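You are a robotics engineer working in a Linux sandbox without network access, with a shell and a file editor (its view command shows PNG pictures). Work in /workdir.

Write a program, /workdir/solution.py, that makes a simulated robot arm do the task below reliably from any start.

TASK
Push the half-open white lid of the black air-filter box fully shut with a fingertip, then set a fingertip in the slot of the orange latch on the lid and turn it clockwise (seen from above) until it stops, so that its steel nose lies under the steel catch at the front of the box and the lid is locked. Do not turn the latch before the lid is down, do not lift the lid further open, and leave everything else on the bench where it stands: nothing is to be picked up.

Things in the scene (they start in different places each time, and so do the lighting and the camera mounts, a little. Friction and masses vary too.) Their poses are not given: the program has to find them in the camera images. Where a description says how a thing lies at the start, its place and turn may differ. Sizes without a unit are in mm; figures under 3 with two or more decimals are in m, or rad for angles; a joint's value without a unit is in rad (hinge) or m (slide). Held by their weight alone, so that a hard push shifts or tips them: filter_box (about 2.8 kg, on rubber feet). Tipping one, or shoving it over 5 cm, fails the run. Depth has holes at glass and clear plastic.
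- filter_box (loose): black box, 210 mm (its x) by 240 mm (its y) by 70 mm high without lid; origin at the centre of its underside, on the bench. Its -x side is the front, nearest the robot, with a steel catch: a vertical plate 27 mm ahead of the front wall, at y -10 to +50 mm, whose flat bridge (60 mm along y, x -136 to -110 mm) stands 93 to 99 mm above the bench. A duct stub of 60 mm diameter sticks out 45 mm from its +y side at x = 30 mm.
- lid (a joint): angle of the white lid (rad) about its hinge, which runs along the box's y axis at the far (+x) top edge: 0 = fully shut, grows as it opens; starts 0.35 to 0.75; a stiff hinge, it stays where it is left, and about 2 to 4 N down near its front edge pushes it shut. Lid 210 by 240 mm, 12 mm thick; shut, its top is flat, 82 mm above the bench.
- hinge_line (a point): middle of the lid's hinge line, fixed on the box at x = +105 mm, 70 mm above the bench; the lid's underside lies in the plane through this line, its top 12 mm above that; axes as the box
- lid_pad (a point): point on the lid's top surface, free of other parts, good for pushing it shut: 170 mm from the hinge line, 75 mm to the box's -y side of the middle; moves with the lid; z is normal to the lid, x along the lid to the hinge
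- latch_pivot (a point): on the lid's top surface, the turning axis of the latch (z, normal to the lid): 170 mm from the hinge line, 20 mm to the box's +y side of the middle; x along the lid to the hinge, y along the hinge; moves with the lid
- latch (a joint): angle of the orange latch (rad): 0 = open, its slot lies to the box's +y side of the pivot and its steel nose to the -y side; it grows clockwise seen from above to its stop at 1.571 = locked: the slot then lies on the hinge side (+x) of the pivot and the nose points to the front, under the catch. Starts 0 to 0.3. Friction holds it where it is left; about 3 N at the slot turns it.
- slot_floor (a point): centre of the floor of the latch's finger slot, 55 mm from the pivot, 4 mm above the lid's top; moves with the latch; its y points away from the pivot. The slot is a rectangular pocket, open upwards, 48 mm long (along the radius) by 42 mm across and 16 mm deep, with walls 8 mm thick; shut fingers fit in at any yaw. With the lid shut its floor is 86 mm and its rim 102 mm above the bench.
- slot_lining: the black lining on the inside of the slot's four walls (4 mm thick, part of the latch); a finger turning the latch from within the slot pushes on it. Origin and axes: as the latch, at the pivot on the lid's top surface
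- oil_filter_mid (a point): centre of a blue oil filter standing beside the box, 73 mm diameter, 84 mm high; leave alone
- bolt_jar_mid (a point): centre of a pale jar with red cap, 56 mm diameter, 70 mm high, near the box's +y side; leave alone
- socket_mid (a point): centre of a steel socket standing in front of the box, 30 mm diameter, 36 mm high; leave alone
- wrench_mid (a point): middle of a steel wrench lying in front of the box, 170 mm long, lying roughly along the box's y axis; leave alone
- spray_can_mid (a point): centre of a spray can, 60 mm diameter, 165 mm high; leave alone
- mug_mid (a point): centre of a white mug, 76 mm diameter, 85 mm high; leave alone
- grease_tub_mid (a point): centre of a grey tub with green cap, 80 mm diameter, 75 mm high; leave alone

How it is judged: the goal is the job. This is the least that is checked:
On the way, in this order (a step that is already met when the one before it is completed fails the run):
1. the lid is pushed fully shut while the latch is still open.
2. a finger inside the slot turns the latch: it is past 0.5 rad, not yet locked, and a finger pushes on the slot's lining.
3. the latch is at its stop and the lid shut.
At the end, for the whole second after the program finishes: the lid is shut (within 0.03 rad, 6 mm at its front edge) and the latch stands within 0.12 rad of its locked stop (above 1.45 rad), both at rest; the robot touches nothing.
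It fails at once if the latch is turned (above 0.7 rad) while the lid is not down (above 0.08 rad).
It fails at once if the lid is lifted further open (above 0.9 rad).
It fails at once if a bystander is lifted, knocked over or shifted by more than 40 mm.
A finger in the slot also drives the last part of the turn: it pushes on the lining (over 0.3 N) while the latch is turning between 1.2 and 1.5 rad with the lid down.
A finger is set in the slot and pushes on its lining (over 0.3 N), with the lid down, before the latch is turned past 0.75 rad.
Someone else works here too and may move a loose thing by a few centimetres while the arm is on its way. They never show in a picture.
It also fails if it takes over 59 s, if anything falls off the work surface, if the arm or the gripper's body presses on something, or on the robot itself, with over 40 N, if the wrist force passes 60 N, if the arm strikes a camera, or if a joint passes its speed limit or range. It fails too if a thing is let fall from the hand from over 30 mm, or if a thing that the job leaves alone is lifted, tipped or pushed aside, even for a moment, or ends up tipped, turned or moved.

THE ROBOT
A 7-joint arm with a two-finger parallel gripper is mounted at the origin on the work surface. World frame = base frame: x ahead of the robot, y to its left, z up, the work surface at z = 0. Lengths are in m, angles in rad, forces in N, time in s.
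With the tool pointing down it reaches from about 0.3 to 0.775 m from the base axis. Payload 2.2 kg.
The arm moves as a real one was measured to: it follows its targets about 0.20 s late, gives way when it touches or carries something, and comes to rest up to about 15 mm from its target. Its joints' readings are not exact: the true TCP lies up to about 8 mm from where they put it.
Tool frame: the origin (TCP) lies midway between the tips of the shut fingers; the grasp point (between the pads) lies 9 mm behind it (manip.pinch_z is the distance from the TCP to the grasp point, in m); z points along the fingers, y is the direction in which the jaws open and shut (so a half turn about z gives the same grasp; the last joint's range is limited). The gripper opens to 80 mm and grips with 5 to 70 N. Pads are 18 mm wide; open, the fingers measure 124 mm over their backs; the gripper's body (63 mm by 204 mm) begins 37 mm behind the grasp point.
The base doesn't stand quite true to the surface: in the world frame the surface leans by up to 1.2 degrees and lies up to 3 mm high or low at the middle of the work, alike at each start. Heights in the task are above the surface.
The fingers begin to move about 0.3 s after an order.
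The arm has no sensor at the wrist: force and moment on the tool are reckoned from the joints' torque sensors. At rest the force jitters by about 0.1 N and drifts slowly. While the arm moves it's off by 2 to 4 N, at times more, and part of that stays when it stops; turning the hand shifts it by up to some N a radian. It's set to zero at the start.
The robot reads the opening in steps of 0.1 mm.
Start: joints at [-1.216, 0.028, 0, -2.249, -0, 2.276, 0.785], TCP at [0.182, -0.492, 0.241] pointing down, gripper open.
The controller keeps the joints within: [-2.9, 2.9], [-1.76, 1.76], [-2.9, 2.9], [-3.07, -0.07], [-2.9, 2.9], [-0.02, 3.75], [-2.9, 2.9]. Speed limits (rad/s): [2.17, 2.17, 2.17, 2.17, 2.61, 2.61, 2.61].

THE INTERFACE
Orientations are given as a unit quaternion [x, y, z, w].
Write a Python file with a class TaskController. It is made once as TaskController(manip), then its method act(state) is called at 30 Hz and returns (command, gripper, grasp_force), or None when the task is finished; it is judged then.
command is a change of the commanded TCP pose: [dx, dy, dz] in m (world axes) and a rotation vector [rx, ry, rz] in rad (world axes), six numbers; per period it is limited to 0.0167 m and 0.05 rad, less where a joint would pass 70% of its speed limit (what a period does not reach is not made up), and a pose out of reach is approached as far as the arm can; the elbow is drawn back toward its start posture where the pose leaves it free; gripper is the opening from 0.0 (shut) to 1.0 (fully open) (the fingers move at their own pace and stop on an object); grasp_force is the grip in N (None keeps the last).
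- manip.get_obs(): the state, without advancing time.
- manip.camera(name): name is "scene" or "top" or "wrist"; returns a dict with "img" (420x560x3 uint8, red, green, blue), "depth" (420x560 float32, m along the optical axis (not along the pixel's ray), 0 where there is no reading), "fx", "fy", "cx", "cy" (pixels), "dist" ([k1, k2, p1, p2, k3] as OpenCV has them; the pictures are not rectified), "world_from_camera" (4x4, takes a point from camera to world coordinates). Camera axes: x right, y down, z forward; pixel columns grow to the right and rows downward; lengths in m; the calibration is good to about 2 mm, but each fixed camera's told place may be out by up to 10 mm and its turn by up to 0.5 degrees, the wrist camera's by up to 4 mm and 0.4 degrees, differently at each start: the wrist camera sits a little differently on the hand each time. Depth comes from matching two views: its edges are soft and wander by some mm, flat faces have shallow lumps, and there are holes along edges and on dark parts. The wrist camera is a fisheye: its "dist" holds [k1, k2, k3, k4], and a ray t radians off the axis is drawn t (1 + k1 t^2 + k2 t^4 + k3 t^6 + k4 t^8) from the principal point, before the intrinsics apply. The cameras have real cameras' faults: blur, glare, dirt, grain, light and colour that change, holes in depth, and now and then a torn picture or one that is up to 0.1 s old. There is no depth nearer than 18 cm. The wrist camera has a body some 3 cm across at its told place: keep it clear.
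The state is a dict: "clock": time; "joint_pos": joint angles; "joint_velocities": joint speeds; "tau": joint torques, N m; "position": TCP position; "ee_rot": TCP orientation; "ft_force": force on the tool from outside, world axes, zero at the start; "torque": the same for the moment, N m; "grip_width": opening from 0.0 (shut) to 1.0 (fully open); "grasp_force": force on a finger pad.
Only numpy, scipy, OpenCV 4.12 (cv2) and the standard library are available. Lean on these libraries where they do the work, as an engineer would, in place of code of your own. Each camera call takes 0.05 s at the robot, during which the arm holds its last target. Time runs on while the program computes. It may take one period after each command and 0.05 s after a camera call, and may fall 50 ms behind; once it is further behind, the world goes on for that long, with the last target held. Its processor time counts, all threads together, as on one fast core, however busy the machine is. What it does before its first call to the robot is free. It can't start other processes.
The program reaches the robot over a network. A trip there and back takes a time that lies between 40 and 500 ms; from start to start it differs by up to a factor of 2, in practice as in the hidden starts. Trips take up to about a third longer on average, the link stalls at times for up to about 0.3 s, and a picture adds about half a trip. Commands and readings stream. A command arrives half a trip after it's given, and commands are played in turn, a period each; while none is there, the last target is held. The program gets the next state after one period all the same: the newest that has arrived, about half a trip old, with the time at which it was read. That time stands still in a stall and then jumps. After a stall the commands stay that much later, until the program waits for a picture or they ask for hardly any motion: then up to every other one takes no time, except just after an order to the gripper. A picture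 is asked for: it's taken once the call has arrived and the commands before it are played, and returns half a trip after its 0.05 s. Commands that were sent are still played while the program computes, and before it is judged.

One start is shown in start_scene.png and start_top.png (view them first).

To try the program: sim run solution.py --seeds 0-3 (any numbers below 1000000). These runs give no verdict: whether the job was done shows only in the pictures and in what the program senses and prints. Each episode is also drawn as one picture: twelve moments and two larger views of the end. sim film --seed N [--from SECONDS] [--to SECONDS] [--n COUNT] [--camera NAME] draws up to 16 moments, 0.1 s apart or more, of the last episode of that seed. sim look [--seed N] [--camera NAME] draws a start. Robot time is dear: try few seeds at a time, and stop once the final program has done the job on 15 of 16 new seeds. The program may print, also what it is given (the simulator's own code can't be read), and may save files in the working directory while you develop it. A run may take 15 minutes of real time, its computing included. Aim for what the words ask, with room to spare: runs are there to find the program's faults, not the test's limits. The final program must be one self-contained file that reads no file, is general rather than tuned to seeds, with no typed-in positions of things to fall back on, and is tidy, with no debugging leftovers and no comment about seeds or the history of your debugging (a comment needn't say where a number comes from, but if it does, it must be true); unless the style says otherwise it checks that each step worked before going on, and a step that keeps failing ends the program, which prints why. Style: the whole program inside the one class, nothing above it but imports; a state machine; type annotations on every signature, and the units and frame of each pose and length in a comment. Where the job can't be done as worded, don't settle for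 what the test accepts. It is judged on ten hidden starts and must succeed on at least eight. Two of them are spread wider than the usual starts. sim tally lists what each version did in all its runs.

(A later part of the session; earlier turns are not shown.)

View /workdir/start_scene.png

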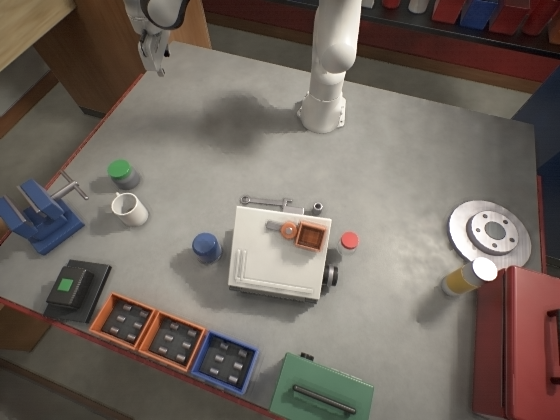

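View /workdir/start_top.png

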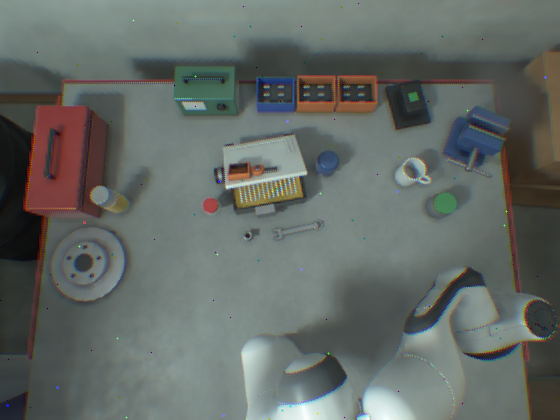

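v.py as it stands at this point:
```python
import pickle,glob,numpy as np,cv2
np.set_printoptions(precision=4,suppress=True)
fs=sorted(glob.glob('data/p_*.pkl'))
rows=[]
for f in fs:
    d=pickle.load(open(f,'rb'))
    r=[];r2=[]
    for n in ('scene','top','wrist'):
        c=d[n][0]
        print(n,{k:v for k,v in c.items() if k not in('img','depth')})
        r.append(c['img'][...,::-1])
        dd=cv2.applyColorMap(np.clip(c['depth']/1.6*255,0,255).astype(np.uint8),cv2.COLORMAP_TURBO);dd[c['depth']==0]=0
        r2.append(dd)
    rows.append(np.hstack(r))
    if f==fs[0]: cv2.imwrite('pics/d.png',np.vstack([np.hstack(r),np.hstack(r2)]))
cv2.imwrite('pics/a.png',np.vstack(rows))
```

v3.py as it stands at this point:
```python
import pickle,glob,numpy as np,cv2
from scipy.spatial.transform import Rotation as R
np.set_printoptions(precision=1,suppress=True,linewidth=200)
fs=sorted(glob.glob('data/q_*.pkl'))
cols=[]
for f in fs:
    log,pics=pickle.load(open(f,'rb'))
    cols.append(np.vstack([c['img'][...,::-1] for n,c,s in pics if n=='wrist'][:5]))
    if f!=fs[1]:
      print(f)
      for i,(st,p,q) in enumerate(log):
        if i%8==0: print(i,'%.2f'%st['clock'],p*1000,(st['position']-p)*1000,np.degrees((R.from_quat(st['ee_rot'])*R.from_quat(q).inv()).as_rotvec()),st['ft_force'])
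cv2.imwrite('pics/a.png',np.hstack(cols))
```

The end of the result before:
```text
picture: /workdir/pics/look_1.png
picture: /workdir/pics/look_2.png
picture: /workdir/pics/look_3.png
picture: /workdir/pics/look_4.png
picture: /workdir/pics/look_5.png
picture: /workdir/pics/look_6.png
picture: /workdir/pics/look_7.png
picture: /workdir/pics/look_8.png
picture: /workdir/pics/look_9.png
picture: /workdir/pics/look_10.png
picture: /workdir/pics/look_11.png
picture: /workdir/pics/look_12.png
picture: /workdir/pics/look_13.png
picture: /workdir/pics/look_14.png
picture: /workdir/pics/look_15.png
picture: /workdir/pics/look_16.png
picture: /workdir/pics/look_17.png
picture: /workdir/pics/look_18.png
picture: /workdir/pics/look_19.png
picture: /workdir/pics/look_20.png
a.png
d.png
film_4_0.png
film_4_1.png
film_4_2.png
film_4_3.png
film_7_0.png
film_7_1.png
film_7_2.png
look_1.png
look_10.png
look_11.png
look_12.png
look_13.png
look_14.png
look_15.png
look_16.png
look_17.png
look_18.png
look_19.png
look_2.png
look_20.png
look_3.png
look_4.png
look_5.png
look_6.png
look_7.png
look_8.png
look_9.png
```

```bash
cd /workdir; python -c "
import cv2,numpy as np
I=[cv2.imread(f'pics/look_{i}.png') for i in range(1,21)];print(I[0].shape)
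I=[cv2.resize(i,(560,420))[60:320,60:500] for i in I]
cv2.imwrite('pics/a.png',np.vstack([np.hstack(I[i:i+4]) for i in range(0,20,4)]))"
```

View /workdir/pics/a.png

```text
(420, 560, 3)
```

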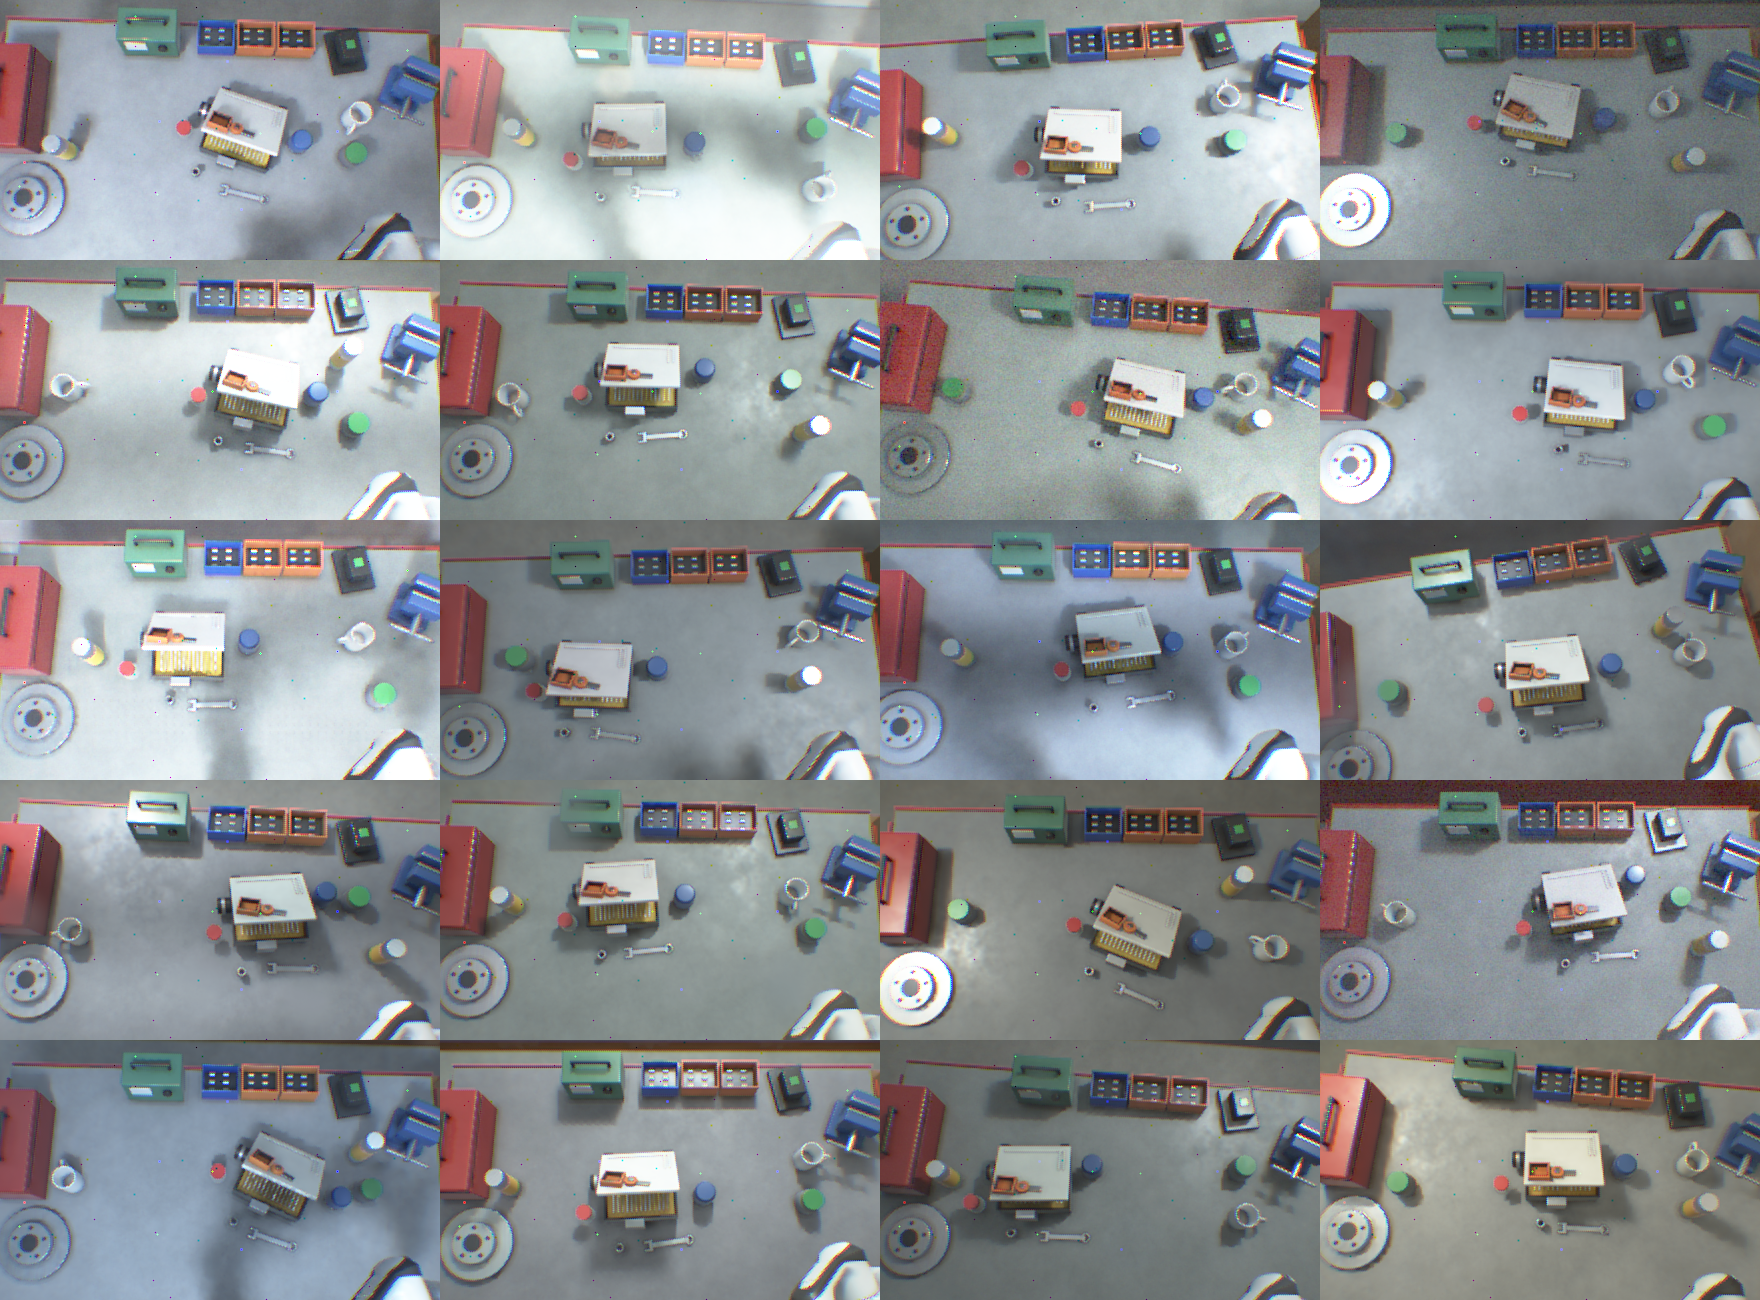

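```bash
cd /workdir; cat > solution.py <<'E'
from collections import Counter
from collections.abc import Generator
from typing import Any

import cv2
import numpy as np
from scipy.ndimage import map_coordinates
from scipy.optimize import minimize
from scipy.spatial.transform import Rotation


class TaskController:
    """Pushes the filter box's lid shut, then turns its latch, with the shut fingers.

    States (each is a generator of commands that returns the next state's name):
        survey -> inspect -> approach_lid -> push_lid -> inspect
        inspect -> approach_slot -> enter_slot -> turn_latch -> inspect -> done
    `inspect` measures lid and latch and so checks each step; a step that is
    needed too often leads to `give_up`.

    Lengths are in m, angles in rad, forces in N, times in s. Poses are 4x4 matrices.
    Frames:
        world: the robot's base, z up.
        lid:   origin mid hinge line, x along the lid toward the hinge, y along
               the hinge, z normal to the lid. With the lid shut, axes as the box.
        latch: origin at the pivot on the lid's top, y toward the slot, z as the lid.
    """

    # The box.
    HINGE_HEIGHT = 0.070                            # m above the bench
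    LID_SIZE = np.array([0.210, 0.240])             # m along lid x, y
    LID_CENTRE = np.array([-0.105, 0.0, 0.012])     # m, lid frame, on its top
    LID_PAD = np.array([-0.170, -0.075, 0.012])     # m, lid frame
    PIVOT = np.array([-0.170, 0.020, 0.012])        # m, lid frame
    SLOT_RADIUS = 0.055                             # m from pivot to slot centre
    SLOT_HALF = np.array([0.021, 0.024])            # m along latch x, y, inside
    RIM_HEIGHT = 0.020                              # m above the lid's top
    HUB_HEIGHT = 0.016                              # m above the lid's top
    LATCH_STOP = np.pi / 2                          # rad

    # What counts as done, or as seen.
    LID_SHUT = 0.02                                 # rad, at most
    LATCH_LOCKED = 1.51                             # rad, at least
    MIN_MATCH = 0.45                                # correlation with the latch's pattern
    MAX_SHIFT = 0.010                               # m; more means that the box was moved

    # Motion.
    PERIOD = 1 / 30                                 # s
    TRAVEL_SPEED = 0.25                             # m/s, mean
    NEAR_SPEED = 0.12                               # m/s, mean
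    CONTACT_SPEED = 0.035                           # m/s, mean
    YAW_SPEED = 0.7                                 # rad/s, mean
    PRESS_DEPTH = 0.011                             # m commanded below the shut lid's top
    TIP_HEIGHT = 0.008                              # m above the lid's top, in the slot
    FORCE_LIMIT = 25.0                              # N of change that breaks off a contact move
    STOP_FORCE = 7.0                                # N against the turn at the latch's stop
    DEADLINE = 51.0                                 # s; no new attempt is begun later
    MAX_VISITS = {"survey": 5, "inspect": 10, "approach_lid": 5, "push_lid": 3,
                  "approach_slot": 6, "enter_slot": 5, "turn_latch": 3}
    # m, latch x and y: where to aim in the slot, by the number of landings on its rim.
    SLOT_AIMS = np.array([[0, 0], [0, 0.006], [0, -0.006], [0.007, 0], [-0.007, 0]])

    def __init__(self, manip: Any) -> None:
        self.manip = manip
        self.rng = np.random.default_rng(0)
        self.obs: dict = {}
        self.target: np.ndarray | None = None       # m, world: commanded TCP position
        self.target_rot = Rotation.identity()       # world from tool, commanded
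        self.lid: np.ndarray | None = None          # world from lid, m
        self.lid_angle = 0.0                        # rad
        self.latch_angle = 0.0                      # rad
        self.pressed_z: float | None = None         # m, world: TCP height on the shut lid
        self.felt_offset = 0.0                      # m: the lid's height as felt, less as seen
        self.rim_landings = 0
        self.trouble = "none noted"
        self.visits: Counter = Counter()
        self.states = {"survey": self._survey, "inspect": self._inspect,
                       "approach_lid": self._approach_lid, "push_lid": self._push_lid,
                       "approach_slot": self._approach_slot, "enter_slot": self._enter_slot,
                       "turn_latch": self._turn_latch, "give_up": self._give_up}
        self.state = "survey"
        self.steps = self._survey()

    # ------------------------------------------------------------ state machine

    def act(self, state: dict) -> tuple[np.ndarray, float, None] | None:
        self.obs = state
        if self.target is None:
            self.target = np.array(state["position"])
            self.target_rot = Rotation.from_quat(state["ee_rot"])
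        while self.state != "done":
            try:
                return next(self.steps), 0.0, None
            except StopIteration as end:
                self._enter(end.value)
        return None

    def _enter(self, name: str) -> None:
        self.visits[name] += 1
        if name in self.MAX_VISITS:
            late = self.obs["clock"] > self.DEADLINE and name not in ("turn_latch", "inspect")
            if late or self.visits[name] > self.MAX_VISITS[name]:
                why = "no time is left for" if late else "too many attempts at"
                print(f"Giving up: {why} {name}. Last trouble: {self.trouble}.")
                name = "give_up"
        self.state = name
        if name != "done":
            self.steps = self.states[name]()

    def _note(self, trouble: str) -> None:
        self.trouble = trouble
        print(f"{self.obs['clock']:.1f} s, {self.state}: {trouble}")

    def _survey(self) -> Generator[np.ndarray, None, str]:
        """Finds the lid roughly, in a fixed camera."""
        for camera in ("scene", "top", "scene"):
            if self._find_lid(self._picture(camera)):
                return "inspect"
        self._note("the fixed cameras show no lid")
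        if self.lid is not None:
            # The arm may be what hides it: draw back toward the base.
            aside = np.append(self.target[:2] * 0.35 / np.linalg.norm(self.target[:2]),
                              self.target[2])       # m, world
            yield from self._move([aside], self.TRAVEL_SPEED)
        yield from self._settle()
        return "survey"

    def _inspect(self) -> Generator[np.ndarray, None, str]:
        """Measures lid and latch from above with the wrist camera, and picks the next step."""
        view = self._on_lid(self.LID_CENTRE, 0.0)   # m, world: TCP with the whole lid in sight
        view[2] = self._on_lid(self.LID_CENTRE)[2] + 0.22
        rise = np.append(self.target[:2], (self.target[2] + view[2]) / 2)   # m, world
        yield from self._move([rise, view], self.TRAVEL_SPEED, self._box_yaw())
        yield from self._settle()
        for _ in range(2):
            picture = self._picture("wrist")
            if self._find_lid(picture) and self._find_latch(picture, 0.016):
                break
        else:
            self._note("the wrist camera shows no whole lid with its latch")
            return "survey"
        print(f"{self.obs['clock']:.1f} s: lid at {self.lid_angle:.3f} rad, "
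              f"latch at {self.latch_angle:.3f} rad")
        if self.lid_angle > self.LID_SHUT:
            if self.visits["push_lid"]:
                self._note("the lid is still open")
            return "approach_lid"
        if self.pressed_z is not None:
            offset = self.pressed_z - self._on_lid(self.LID_PAD)[2]
            self.felt_offset = float(np.clip(offset, -0.006, 0.006))
            self.pressed_z = None
        if self.latch_angle < self.LATCH_LOCKED:
            if self.visits["turn_latch"]:
                self._note("the latch is short of its stop")
            return "approach_slot"
        print("The lid is shut and locked.")
        return "done"

    def _approach_lid(self) -> Generator[np.ndarray, None, str]:
        """Hovers between pad and latch, and checks that the box has stayed put."""
        hover = self._on_lid(self.LID_PAD + [0, 0.04, 0]) + [0, 0, 0.07]    # m, world
        yield from self._move([hover], self.NEAR_SPEED, self._box_yaw())
        yield from self._settle()
        return "push_lid" if self._confirm_latch() else "inspect"

    def _push_lid(self) -> Generator[np.ndarray, None, str]:
        """Follows the pad's arc down, and presses the lid onto the box."""
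        above = self._on_lid(self.LID_PAD) + [0, 0, 0.03]                   # m, world
        yield from self._move([above], self.NEAR_SPEED)
        arc = [self._on_lid(self.LID_PAD, angle)                            # m, world
               for angle in np.linspace(self.lid_angle, 0.0, 20)]
        press = arc[-1] - [0, 0, self.PRESS_DEPTH + 0.003 * (self.visits["push_lid"] - 1)]
        if (yield from self._move(arc + [press], self.CONTACT_SPEED, guarded=True)):
            yield from self._settle()
            self.pressed_z = self.obs["position"][2]
            self.lid, self.lid_angle = self._lid_at(0.0), 0.0
        yield from self._move([self.target + [0, 0, 0.04]], self.NEAR_SPEED)
        return "inspect"

    def _approach_slot(self) -> Generator[np.ndarray, None, str]:
        """Hovers over the slot, square to it, and measures it from close by."""
        hover = self._in_slot(self.latch_angle, self.RIM_HEIGHT + 0.035)    # m, world
        yield from self._move([hover], self.NEAR_SPEED, self._box_yaw() - self.latch_angle % 1.57)
        yield from self._settle()
        return "enter_slot" if self._confirm_latch() else "inspect"

    def _enter_slot(self) -> Generator[np.ndarray, None, str]:
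        """Lines the fingertips up just over the rim, then lowers them into the slot."""
        aim = self.SLOT_AIMS[self.rim_landings]
        mouth = self._in_slot(self.latch_angle, self.RIM_HEIGHT + 0.008, aim)   # m, world
        inside = self._in_slot(self.latch_angle, self.TIP_HEIGHT, aim)          # m, world
        yield from self._move([mouth], self.CONTACT_SPEED)
        yield from self._settle()
        for _ in range(2):
            miss = mouth - self.obs["position"]     # m, world
            if np.linalg.norm(miss) < 0.0025:
                break
            yield from self._move([self.target + miss], self.CONTACT_SPEED)
            yield from self._settle()
        if (yield from self._move([self.target + inside - mouth], self.CONTACT_SPEED,
                                  guarded=True)):
            yield from self._settle()
            if self.obs["position"][2] < inside[2] + 0.006:
                return "turn_latch"
        self._note("the fingertips landed on the slot's rim")
        self.rim_landings += 1
        yield from self._move([self.target + [0, 0, 0.04]], self.NEAR_SPEED)
        return "approach_slot"

    def _turn_latch(self) -> Generator[np.ndarray, None, str]:
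        """Carries the slot round the pivot, then feels on for the stop and lifts out."""
        rest_force = np.array(self.obs["ft_force"])                         # N, world
        arc = np.array([self._in_slot(angle, self.TIP_HEIGHT)               # m, world
                        for angle in np.linspace(self.latch_angle, self.LATCH_STOP, 20)])
        arc += self.target - arc[0]
        onward = -self.lid[:3, 1]                   # world: the slot's heading at the stop
        free = yield from self._move([*arc, arc[-1] + 0.012 * onward], self.CONTACT_SPEED,
                                     guarded=True)
        for _ in range(5):
            yield from self._settle()
            resistance = (rest_force - self.obs["ft_force"]) @ onward       # N
            print("DBG", resistance, (self.target - self.obs["position"]) @ onward, (self.obs["position"]-arc[-1]) @ onward)
            if not free or resistance > self.STOP_FORCE:
                break
            free = yield from self._move([self.target + 0.004 * onward], self.CONTACT_SPEED,
                                         guarded=True)
        # Come off the lining first, so that lifting drags neither latch nor lid along.
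        clear = self.obs["position"] - 0.005 * onward                       # m, world
        yield from self._move([clear], self.CONTACT_SPEED)
        yield from self._move([clear + [0, 0, 0.04]], self.NEAR_SPEED / 2)
        return "inspect"

    def _give_up(self) -> Generator[np.ndarray, None, str]:
        """Lifts the hand clear."""
        yield from self._move([self.target + [0, 0, 0.05]], self.NEAR_SPEED)
        yield from self._settle()
        return "done"

    # ------------------------------------------------------------------- motion

    def _move(self, points: list[np.ndarray], speed: float, yaw: float | None = None,
              guarded: bool = False) -> Generator[np.ndarray, None, bool]:
        """Eases the TCP through points (m, world) at a mean speed (m/s).

        The hand turns to point down at `yaw` (rad, world), if that is given. A guarded
        move breaks off and returns False when it meets too much force.
        """
        path = np.vstack([self.target, *points])    # m, world
        run = np.append(0, np.cumsum(np.linalg.norm(np.diff(path, axis=0), axis=1)))    # m
        start_rot, start_force = self.target_rot, np.array(self.obs["ft_force"])
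        turn = np.zeros(3)                          # rad, world: rotation vector
        if yaw is not None:
            turn = (Rotation.from_euler("xz", [np.pi, yaw]) * start_rot.inv()).as_rotvec()
        duration = max(run[-1] / speed, np.linalg.norm(turn) / self.YAW_SPEED, 0.4)
        for u in np.linspace(0, 1, int(duration / self.PERIOD) + 2)[1:]:
            if guarded and np.linalg.norm(self.obs["ft_force"] - start_force) > self.FORCE_LIMIT:
                self._note("too much force")
                yield from self._move([np.array(self.obs["position"])], self.NEAR_SPEED)
                return False
            share = u * u * (3 - 2 * u)
            position = np.array([np.interp(share * run[-1], run, axis) for axis in path.T])
            rot = Rotation.from_rotvec(share * turn) * start_rot
            command = np.append(position - self.target, (rot * self.target_rot.inv()).as_rotvec())
            self.target, self.target_rot = position, rot
            yield command
        return True

    def _settle(self) -> Generator[np.ndarray, None, None]:
        """Holds the target until the link has caught up and the arm stands still."""
        start = self.obs["clock"]
        track = []                                  # (s, TCP position in m, world)
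        while self.obs["clock"] < start + 2.5:
            now, position = self.obs["clock"], np.array(self.obs["position"])
            track.append((now, position))
            before = [p for t, p in track if t <= now - 0.25]
            if now > start + 0.7 and np.linalg.norm(position - before[-1]) < 0.001:
                return
            yield np.zeros(6)

    # ----------------------------------------------------------------- geometry

    def _lid_at(self, angle: float) -> np.ndarray:
        """World from lid (m), were the lid open by `angle` (rad)."""
        pose = self.lid.copy()
        pose[:3, :3] = pose[:3, :3] @ Rotation.from_euler("y", angle - self.lid_angle).as_matrix()
        return pose

    def _on_lid(self, points: np.ndarray, angle: float | None = None) -> np.ndarray:
        """Points (m) from lid frame to world, with the lid as it is or at `angle` (rad)."""
        pose = self.lid if angle is None else self._lid_at(angle)
        return points @ pose[:3, :3].T + pose[:3, 3]

    def _in_slot(self, angle: float, height: float,
                 aim: np.ndarray | tuple[float, float] = (0.0, 0.0)) -> np.ndarray:
        """TCP position (m, world) at `height` (m) above the lid, with the latch at `angle`
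        (rad), off the slot's centre by `aim` (m, latch x and y)."""
        point = [aim[0], self.SLOT_RADIUS + aim[1], height + self.felt_offset]  # m, latch
        return self._on_lid(self.PIVOT + Rotation.from_euler("z", -angle).apply(point))

    def _box_yaw(self) -> float:
        """Heading of the box's x axis (rad, world)."""
        return float(np.arctan2(-self.lid[0, 1], self.lid[1, 1]))

    # --------------------------------------------------------------- perception

    def _picture(self, camera: str) -> dict:
        picture = dict(self.manip.camera(camera), fisheye=camera == "wrist")
        picture["K"] = np.array([[picture["fx"], 0, picture["cx"]],
                                 [0, picture["fy"], picture["cy"]], [0, 0, 1]])
        self.obs = self.manip.get_obs()
        return picture

    @staticmethod
    def _cloud(picture: dict) -> np.ndarray:
        """The point (m, world) at each pixel, NaN where there is no depth."""
        step = 2 if picture["fisheye"] else 1
        depth = picture["depth"][::step, ::step]
        pixels = step * np.indices(depth.shape, dtype=float)[::-1].reshape(2, -1).T
        undistort = cv2.fisheye.undistortPoints if picture["fisheye"] else cv2.undistortPoints
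        rays = undistort(np.ascontiguousarray(pixels[:, None]), picture["K"], picture["dist"])
        rays = np.dstack([rays.reshape(*depth.shape, 2), np.ones(depth.shape)])
        pose = picture["world_from_camera"]
        return rays * np.where(depth > 0, depth, np.nan)[..., None] @ pose[:3, :3].T + pose[:3, 3]

    @staticmethod
    def _fit_plane(points: np.ndarray) -> tuple[np.ndarray, np.ndarray]:
        """Centroid (m) and upward normal of points (m), all in the world frame."""
        normal = np.linalg.eigh(np.cov(points.T))[1][:, 0]
        return points.mean(axis=0), normal * np.sign(normal[2])

    def _main_plane(self, points: np.ndarray) -> tuple[np.ndarray, np.ndarray]:
        """The plane that holds most of the points (m, world), by RANSAC; as `_fit_plane`."""
        sample = points[self.rng.integers(len(points), size=2000)]
        a, b, c = sample[self.rng.integers(len(sample), size=(3, 600))]
        normals = np.cross(b - a, c - a)
        normals /= np.linalg.norm(normals, axis=1, keepdims=True) + 1e-12
        near = np.abs(sample @ normals.T - (normals * a).sum(axis=1)) < 0.003
        best = np.argmax(near.sum(axis=0) * (np.abs(normals[:, 2]) > 0.55))
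        centre, normal = self._fit_plane(sample[near[:, best]])
        return self._fit_plane(sample[np.abs((sample - centre) @ normal) < 0.004])

    def _find_lid(self, picture: dict) -> bool:
        """Looks in the depth for a plane patch that fits the lid; sets its pose and angle."""
        cloud = self._cloud(picture)                # m, world
        in_reach = (cloud[..., 0] > 0.2) & (np.hypot(cloud[..., 0], cloud[..., 1]) < 0.9)
        low = in_reach & (np.abs(cloud[..., 2]) < 0.03)
        if low.sum() < 500:
            return False
        bench, up = self._main_plane(cloud[low])    # m, world
        height = (cloud - bench) @ up               # m above the bench
        left = in_reach & (height > 0.072) & (height < 0.25)
        kernel = np.ones((3, 3), np.uint8)
        for _ in range(6):
            if left.sum() < 1000:
                break
            centre, normal = self._main_plane(cloud[left])
            for _ in range(2):
                flat = left & (np.abs((cloud - centre) @ normal) < 0.004)
                solid = cv2.morphologyEx(flat.astype(np.uint8), cv2.MORPH_CLOSE, kernel)
                solid = cv2.morphologyEx(solid, cv2.MORPH_OPEN, kernel, iterations=2)
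                _, labels, stats, _ = cv2.connectedComponentsWithStats(solid)
                areas = np.append(-1, stats[1:, cv2.CC_STAT_AREA])
                patch = flat & solid.astype(bool) & (labels == np.argmax(areas))
                if patch.sum() < 300:
                    patch = flat
                    break
                centre, normal = self._fit_plane(cloud[patch])
            else:
                if self._adopt_lid(cloud[patch], bench, up):
                    return True
            left &= ~patch
        return False

    def _adopt_lid(self, points: np.ndarray, bench: np.ndarray, up: np.ndarray) -> bool:
        """Takes a plane patch (m, world) for the lid if its size and hinge height are right.

        `bench` is a point (m, world) on the bench and `up` the bench's normal.
        """
        centre, normal = self._fit_plane(points)
        hinge = np.cross(up, normal)                # world: a sloping lid shows its hinge's direction
        if np.linalg.norm(hinge) < 0.15:
            if self.lid is None:
                return False
            hinge = self.lid[:3, 1]
        x_axis = np.cross(hinge, normal)
        x_axis /= np.linalg.norm(x_axis)
        axes = np.column_stack([x_axis, np.cross(normal, x_axis), normal])
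        skew = cv2.minAreaRect(((points - centre) @ axes[:, :2]).astype(np.float32))[2]
        axes = axes @ Rotation.from_euler("z", (skew + 45) % 90 - 45, degrees=True).as_matrix()
        low, high = np.percentile((points - centre) @ axes[:, :2], [0.2, 99.8], axis=0)  # m
        origin = centre + axes @ (np.append((low + high) / 2, 0) - self.LID_CENTRE)     # m, world
        if (np.abs(high - low - self.LID_SIZE).max() > 0.022
                or abs((origin - bench) @ up - self.HINGE_HEIGHT) > 0.015):
            return False
        self.lid = np.eye(4)
        self.lid[:3, :3], self.lid[:3, 3] = axes, origin
        self.lid_angle = float(np.arcsin(-axes[:, 0] @ up))
        return True

    def _orange_map(self, picture: dict, height: float) -> np.ndarray:
        """How orange the wrist picture is on the plane `height` (m) above the lid's top.

        Indexed by lid x and y in mm, with the pivot at [120, 120]; NaN where not in sight.
        """
        x, y = (np.indices((241, 241)) - 120) / 1000                        # m, lid axes
        world = self._on_lid(self.PIVOT + np.dstack([x, y, np.full(x.shape, height)]))
        pose = picture["world_from_camera"]
        local = (world - pose[:3, 3]) @ pose[:3, :3]                        # m, camera frame
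        pixels = cv2.fisheye.distortPoints((local[..., :2] / local[..., 2:]).reshape(-1, 1, 2),
                                           picture["K"], picture["dist"])
        image = cv2.GaussianBlur(picture["img"].astype(np.float32), (0, 0), 0.8)
        orange = (image[..., 0] - image[..., 2]) / (image.mean(axis=2) + 60)
        orange[305:, :330] = orange[370:] = np.nan                          # fingers and hand
        return cv2.remap(orange, pixels.reshape(241, 241, 2).astype(np.float32), None,
                         cv2.INTER_LINEAR, borderValue=np.nan)

    def _latch_pattern(self) -> tuple[np.ndarray, np.ndarray, np.ndarray]:
        """Points (m, latch x and y) on the latch's top, which of them are orange, and
        which lie on the hub rather than on the slot's rim."""
        t, one = np.linspace(-1, 1, 12), np.ones(12)
        square = np.vstack([np.c_[t, one], np.c_[t, -one], np.c_[one, t], np.c_[-one, t]])
        around = np.linspace(0, 2 * np.pi, 20, endpoint=False)
        circle = np.c_[np.cos(around), np.sin(around)]
        slot = [0, self.SLOT_RADIUS]
        parts = [(slot + square * (self.SLOT_HALF + 0.006), 1, 0),          # outer wall
                 (slot + square * (self.SLOT_HALF + 0.002), 0, 0),          # black lining
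                 (circle * 0.014, 1, 1),                                    # hub
                 (circle * 0.005, 0, 1)]                                    # its steel cap
        points, orange, on_hub = zip(*parts)
        counts = [len(p) for p in points]
        return np.vstack(points), np.repeat(orange, counts), np.repeat(on_hub, counts)

    def _find_latch(self, picture: dict, reach: float) -> bool:
        """Fits the latch in a wrist picture, with its pivot within `reach` (m) of where it
        is expected. Sets the latch's angle and moves the lid's pose to suit the pivot."""
        maps = np.stack([self._orange_map(picture, height)
                         for height in (self.RIM_HEIGHT, self.HUB_HEIGHT)])
        points, orange, on_hub = self._latch_pattern()

        def match(guesses: np.ndarray) -> np.ndarray:
            """Correlation with the pattern for rows of pivot x, y (m, lid axes), angle (rad)."""
            cos, sin = np.cos(guesses[:, 2:]), np.sin(guesses[:, 2:])
            x = guesses[:, :1] + cos * points[:, 0] + sin * points[:, 1]
            y = guesses[:, 1:2] - sin * points[:, 0] + cos * points[:, 1]
            values = np.empty(x.shape)
            for layer, plane in enumerate(maps):
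                part = on_hub == layer
                values[:, part] = map_coordinates(
                    plane, 120 + 1000 * np.array([x[:, part], y[:, part]]), order=1, cval=np.nan)
            seen = np.isfinite(values)
            count = seen.sum(axis=1, keepdims=True) + 1e-9
            a, b = (np.where(seen, v - np.where(seen, v, 0).sum(axis=1, keepdims=True) / count, 0)
                    for v in (values, orange))
            # The floor on the variance keeps a colourless area from matching.
            spread = ((a * a).sum(axis=1) + 0.03 ** 2 * len(points)) * (b * b).sum(axis=1)
            return (a * b).sum(axis=1) / np.sqrt(spread + 1e-9) * (seen.mean(axis=1) > 0.4)

        shifts = np.arange(-reach, reach + 1e-6, 0.002)                     # m
        grid = np.stack(np.meshgrid(shifts, shifts, np.arange(-0.1, 1.7, 0.05)), -1).reshape(-1, 3)
        first = grid[np.argmax(match(grid))]
        simplex = first + np.vstack([np.zeros(3), np.diag([0.001, 0.001, 0.025])])
        fit = minimize(lambda guess: -match(guess[None])[0], first, method="Nelder-Mead",
                       options={"initial_simplex": simplex, "xatol": 5e-4, "maxfev": 120})
        print("DBG fit", fit.x.round(4), round(-fit.fun, 2))
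        if -fit.fun < self.MIN_MATCH or np.linalg.norm(fit.x[:2]) > reach:
            return False
        self.lid[:3, 3] += self.lid[:3, :2] @ fit.x[:2]
        self.latch_angle = float(fit.x[2])
        return True

    def _confirm_latch(self) -> bool:
        """Refines the latch's pose from close by; False if it is not where it was."""
        if any(self._find_latch(self._picture("wrist"), self.MAX_SHIFT) for _ in range(2)):
            return True
        self._note("the latch is not where it was seen")
        return False
E
cat > off.py <<'E'
import pickle,glob,numpy as np,time
from solution import TaskController as T
class M:
    def camera(s,n): return s.c
    def get_obs(s): return {'clock':0}
m=M()
def pic(t,n,c): m.c=c; return t._picture(n)
def show(t,n,ok): print(n,ok,*( (t._on_lid(t.PIVOT,0).round(4),round(t._box_yaw(),3),round(t.lid_angle,3),round(t.latch_angle,3)) if ok else ()))
if __name__=='__main__':
  for f in sorted(glob.glob('data/p_*.pkl')):
    d=pickle.load(open(f,'rb'))
    for n in('scene','top'):
        for c in d[n]:
            t=T(m);t0=time.process_time();ok=t._find_lid(pic(t,n,c));show(t,n+' %.2f'%(time.process_time()-t0),ok)
  for f in sorted(glob.glob('data/q_*.pkl')):
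    log,pics=pickle.load(open(f,'rb'));t=T(m);print(f);k=0
    for n,c,s in pics:
        p=pic(t,n,c);t0=time.process_time()
        if n=='wrist':
            if k in(0,3): ok=t._find_lid(p) and t._find_latch(p,.016)
            else: ok=t._find_latch(p,.01)
            k+=1;show(t,n+str(k)+' %.2f'%(time.process_time()-t0),ok)
        else:
            u=T(m);u.lid=t.lid;ok=u._find_lid(p);show(u,'   '+n,ok)
E
python off.py
```

```text
scene 0.39 True [ 0.4864 -0.0488  0.0885] -0.05 0.673 0.0
scene 0.45 True [ 0.4871 -0.0483  0.0874] -0.039 0.675 0.0
top 0.44 True [ 0.4973 -0.0509  0.0832] -0.043 0.674 0.0
top 0.51 True [ 0.4959 -0.0529  0.0812] -0.035 0.69 0.0
scene 0.40 True [ 0.4719 -0.0528  0.0777] -0.236 0.389 0.0
scene 0.37 True [ 0.4729 -0.0527  0.0773] -0.243 0.388 0.0
top 0.37 True [ 0.4691 -0.0627  0.0827] -0.216 0.375 0.0
top 0.38 True [ 0.4734 -0.0597  0.081 ] -0.27 0.388 0.0
scene 0.37 True [0.4651 0.1948 0.0827] 0.461 0.467 0.0
scene 0.38 True [0.4669 0.1951 0.0815] 0.442 0.47 0.0
top 0.40 True [0.4515 0.2019 0.0848] 0.494 0.474 0.0
top 0.34 True [0.4501 0.2076 0.0835] 0.459 0.483 0.0
scene 0.35 True [0.5065 0.0374 0.0752] -0.282 0.589 0.0
scene 0.38 True [0.5073 0.0371 0.0743] -0.279 0.59 0.0
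top 0.35 True [0.5148 0.0295 0.0935] -0.286 0.584 0.0
top 0.34 True [0.5171 0.0278 0.0903] -0.29 0.592 0.0
data/q_1799215364204.pkl
   scene True [ 0.4864 -0.0488  0.0885] -0.05 0.673 0.0
   scene True [ 0.4862 -0.0497  0.0885] -0.035 0.674 0.0
   top False
DBG fit [-0.0033 -0.0005  0.27  ] 0.92
wrist1 0.72 True [ 0.4974 -0.0571  0.0883] -0.021 0.671 0.27
   scene False
DBG fit [-0.0013 -0.0043  0.202 ] 0.95
wrist2 0.46 True [ 0.4962 -0.0614  0.0892] -0.021 0.671 0.202
   scene False
DBG fit [-0.01 -0.01 -0.1 ] 0.0
wrist3 0.43 False
   scene True [ 0.4891 -0.0476  0.0907] -0.046 -0.002 0.0
   top False
DBG fit [-0.0015 -0.0019  0.2688] 0.81
wrist4 0.68 True [ 0.4972 -0.0555  0.0889] -0.025 -0.006 0.269
DBG fit [0.0005 0.0023 0.2594] 0.93
wrist5 0.12 True [ 0.4978 -0.0533  0.0889] -0.025 -0.006 0.259
DBG fit [ 0.0003 -0.0006  0.2255] 0.86
wrist6 0.11 True [ 0.4981 -0.0539  0.0889] -0.025 -0.006 0.226
   scene True [ 0.4891 -0.0485  0.0904] -0.039 -0.0 0.0
data/q_1799215367564.pkl
   scene True [0.5065 0.0374 0.0752] -0.282 0.589 0.0
   scene True [0.5057 0.0365 0.0759] -0.269 0.586 0.0
   top False
DBG fit [-3.70e-03  2.00e-04  2.15e-01] 0.98
wrist1 0.74 True [0.5146 0.024  0.0852] -0.269 0.585 0.215
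   scene False
DBG fit [-0.0022 -0.0015  0.4542] 0.71
wrist2 0.47 True [0.5123 0.0231 0.0864] -0.269 0.585 0.454
   scene False
DBG fit [-0.01 -0.01 -0.1 ] 0.0
wrist3 0.45 False
   scene True [0.5097 0.0369 0.0771] -0.292 -0.006 0.0
   top False
DBG fit [-0.0007  0.0003  0.2283] 0.89
wrist4 0.65 True [0.514  0.0253 0.0854] -0.264 -0.005 0.228
DBG fit [-0.0007  0.0024  0.2154] 0.99
wrist5 0.11 True [0.514  0.0278 0.0854] -0.264 -0.005 0.215
DBG fit [-0.0007  0.0003  0.2057] 0.97
wrist6 0.10 True [0.5134 0.0283 0.0854] -0.264 -0.005 0.206
   scene True [0.5099 0.0363 0.0769] -0.276 -0.002 0.0
data/q_1799215367581.pkl
   scene True [0.4651 0.1948 0.0827] 0.461 0.467 0.0
   scene True [0.4658 0.1945 0.0825] 0.454 0.467 0.0
   top False
DBG fit [ 0.0003 -0.0006  0.1227] 0.93
wrist1 0.66 True [0.4675 0.1953 0.0877] 0.468 0.47 0.123
   scene False
DBG fit [-2.200e-03  5.000e-04  5.636e-01] 0.77
wrist2 0.37 True [0.4655 0.1949 0.0887] 0.468 0.47 0.564
   scene False
DBG fit [-0.01 -0.01 -0.1 ] 0.0
wrist3 0.35 False
   scene True [0.4662 0.1949 0.0838] 0.447 -0.011 0.0
   top False
DBG fit [-1.400e-03 -1.000e-04  1.305e-01] 0.86
wrist4 0.68 True [0.4662 0.1972 0.0884] 0.475 -0.005 0.13
DBG fit [0.0002 0.0025 0.1255] 0.95
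wrist5 0.09 True [0.4652 0.1995 0.0884] 0.475 -0.005 0.125
DBG fit [-0.0002  0.      0.1123] 0.86
wrist6 0.09 True [0.465  0.1994 0.0884] 0.475 -0.005 0.112
   scene True [0.4658 0.1957 0.0835] 0.443 -0.009 0.0
```

```bash
cd /workdir; python - <<'E'
s=open('solution.py').read()
s=s.replace("""        yield from self._move([hover], self.NEAR_SPEED, self._box_yaw() - self.latch_angle % 1.57)
""","""        skew = (self.latch_angle + np.pi / 4) % (np.pi / 2) - np.pi / 4     # rad
        yield from self._move([hover], self.NEAR_SPEED, self._box_yaw() - skew)
""")
s=s.replace("SLOT_HALF + 0.006), 1, 0),          #","SLOT_HALF + 0.0055), 1, 0),         #").replace("SLOT_HALF + 0.002), 0, 0),          #","SLOT_HALF + 0.0025), 0, 0),         #")
s=s.replace("LID_SHUT = 0.02  ","LID_SHUT = 0.015 ")
open('solution.py','w').write(s)
E
cat > wrap.txt <<'E'

import pickle,time
_Base=TaskController
class TaskController(_Base):
    def __init__(s,m):
        super().__init__(m);s.log=[];s.pics=[]
    def _picture(s,n):
        p=super()._picture(n);s.pics.append((n,s.state,p,s.obs,None if s.lid is None else s.lid.copy()));return p
    def _enter(s,n):
        print('->',n,round(s.obs['clock'],1))
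        if EXTRA and n=='turn_latch': s._picture('wrist')
        super()._enter(n)
    def act(s,st):
        r=super().act(st);s.log.append((st,s.target.copy(),s.state,None if s.lid is None else s.lid.copy()))
        if r is None:
            fn='/workdir/data/r_%d.pkl'%int(time.time()*1000);print(fn);pickle.dump((s.log,s.pics),open(fn,'wb'))
        return r
E
(cat solution.py wrap.txt; echo EXTRA=True) > dev.py; sim run dev.py --seeds 0-3
```

```text
seed 0: ran (32.42 s, 0.56 s of it while the program computed)
  peaks (forces smoothed over 0.04 s; joint_speed as a share of its limit): {'wrist_N': 10.35, 'joint_speed': 0.34}
  printed:
    -> inspect 0.2
    DBG fit [-0.0035 -0.0008  0.2667] 0.87
    4.0 s: lid at 0.671 rad, latch at 0.267 rad
    -> approach_lid 4.0
    DBG fit [-0.0021 -0.001   0.2631] 0.89
    -> push_lid 6.1
    -> inspect 12.2
    DBG fit [-0.0022 -0.0005  0.3219] 0.62
    14.4 s: lid at -0.005 rad, latch at 0.322 rad
    -> approach_slot 14.4
    DBG fit [0.0007 0.0039 0.2443] 0.73
    -> enter_slot 17.2
    -> turn_latch 20.1
    DBG 5.662712076935792 0.013558491006544816 -0.0015584910065448143
    DBG 5.389383319832867 0.014183273813304467 0.0018167261866955332
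    DBG 6.704091960097247 0.015286106893499055 0.004713893106500944
    DBG 7.876496279671852 0.019130726118753015 0.004869273881246985
    -> inspect 28.4
    DBG fit [-5.0000e-04 -5.0000e-04  1.5708e+00] 0.84
    30.9 s: lid at -0.004 rad, latch at 1.571 rad
    The lid is shut and locked.
    -> done 30.9
    /workdir/data/r_1799215895686.pkl
seed 1: ran (43.63 s, 0.73 s of it while the program computed)
  peaks (forces smoothed over 0.04 s; joint_speed as a share of its limit): {'wrist_N': 10.94, 'joint_speed': 0.34}
  printed:
    -> inspect 0.2
    DBG fit [-0.0002 -0.0002  0.1317] 0.89
    4.9 s: lid at 0.469 rad, latch at 0.132 rad
    -> approach_lid 4.9
    DBG fit [-0.0019  0.0022  0.1239] 0.97
    -> push_lid 7.3
    -> inspect 12.4
    DBG fit [-0.0015  0.0004  0.136 ] 0.76
    14.8 s: lid at -0.005 rad, latch at 0.136 rad
    -> approach_slot 14.8
    DBG fit [-0.0002  0.0046  0.1272] 0.91
    -> enter_slot 17.7
    -> turn_latch 20.6
    DBG 6.563036857039801 0.011639519603096646 0.0003604803969033662
    DBG 7.054007034550173 0.012107322443265985 0.0038926775567340484
    -> inspect 26.8
    DBG fit [-8.0000e-04 -0.0000e+00  1.4424e+00] 0.87
    29.1 s: lid at -0.004 rad, latch at 1.442 rad
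    29.1 s, inspect: the latch is short of its stop
    -> approach_slot 29.1
    DBG fit [-0.0018  0.0027  1.4399] 0.9
    -> enter_slot 31.7
    -> turn_latch 34.6
    DBG 5.178838844140115 0.008302880695021784 0.0036971193049782337
    DBG 5.897592269191277 0.011217455525062904 0.004782544474937109
    DBG 7.298581577021919 0.013367701850846635 0.006632298149153372
    -> inspect 39.8
    DBG fit [-1.0000e-03 -0.0000e+00  1.5379e+00] 0.87
    42.0 s: lid at -0.004 rad, latch at 1.538 rad
    The lid is shut and locked.
    -> done 42.0
    /workdir/data/r_1799215909982.pkl
seed 2: ran (35.15 s, 0.55 s of it while the program computed)
  peaks (forces smoothed over 0.04 s; joint_speed as a share of its limit): {'wrist_N': 12.62, 'joint_speed': 0.36}
  printed:
    -> inspect 0.3
    DBG fit [-4.100e-03 -2.000e-04  2.104e-01] 0.95
    4.4 s: lid at 0.585 rad, latch at 0.210 rad
    -> approach_lid 4.4
    DBG fit [-0.0029  0.0003  0.2163] 0.96
    -> push_lid 7.0
    -> inspect 12.7
    DBG fit [-5.000e-04  1.000e-04  2.174e-01] 0.89
    15.1 s: lid at -0.005 rad, latch at 0.217 rad
    -> approach_slot 15.1
    DBG fit [-0.0028  0.0049  0.2204] 0.91
    -> enter_slot 18.0
    -> turn_latch 21.0
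    DBG 4.6502209861187245 0.01422029261380131 -0.0022202926138012967
    DBG 4.641959968688941 0.013905718364689915 0.0020942816353101013
    DBG 2.96083118815136 0.013572850691330471 0.006427149308669548
    DBG 4.534956667786611 0.016816041292118528 0.007183958707881498
    DBG 6.300128740692867 0.020612946016948797 0.007387053983051232
    -> inspect 31.3
    DBG fit [-5.0000e-04 -5.0000e-04  1.5712e+00] 0.91
    33.6 s: lid at -0.005 rad, latch at 1.571 rad
    The lid is shut and locked.
    -> done 33.6
    /workdir/data/r_1799215897229.pkl
seed 3: ran (41.85 s, 0.7 s of it while the program computed)
  peaks (forces smoothed over 0.04 s; joint_speed as a share of its limit): {'wrist_N': 9.92, 'joint_speed': 0.35}
  printed:
    -> inspect 0.3
    DBG fit [1.00e-04 4.00e-04 1.37e-01] 0.89
    4.1 s: lid at 0.381 rad, latch at 0.137 rad
    -> approach_lid 4.1
    DBG fit [-0.0024  0.0016  0.135 ] 0.92
    -> push_lid 6.4
    -> inspect 11.1
    DBG fit [-0.0012 -0.0009  0.124 ] 0.87
    13.6 s: lid at -0.005 rad, latch at 0.124 rad
    -> approach_slot 13.6
    DBG fit [-0.0012  0.0039  0.1113] 0.98
    -> enter_slot 16.8
    -> turn_latch 19.7
    DBG 7.418183688521013 0.013502926808291744 -0.0015029268082917564
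    -> inspect 24.9
    DBG fit [-3.0000e-04 -7.0000e-04  1.4024e+00] 0.92
    27.0 s: lid at -0.005 rad, latch at 1.402 rad
    27.0 s, inspect: the latch is short of its stop
    -> approach_slot 27.0
    DBG fit [-0.002   0.0022  1.3999] 0.97
    -> enter_slot 29.7
    -> turn_latch 32.6
    DBG 5.706487562756029 0.012546787263974518 -0.0005467872639745279
    DBG 6.108642232160155 0.013728184518526289 0.0022718154814736977
    DBG 7.0398665956693085 0.014935896324763944 0.0050641036752360384
    -> inspect 38.0
    DBG fit [-0.0000e+00 -5.0000e-04  1.5701e+00] 0.92
    40.3 s: lid at -0.005 rad, latch at 1.570 rad
    The lid is shut and locked.
    -> done 40.3
    /workdir/data/r_1799215907476.pkl
seed 0 drawn, picture: /workdir/pics/film_11_0.png
seed 1 drawn, picture: /workdir/pics/film_11_1.png
seed 2 drawn, picture: /workdir/pics/film_11_2.png
seed 3 drawn, picture: /workdir/pics/film_11_3.png
4 run
```

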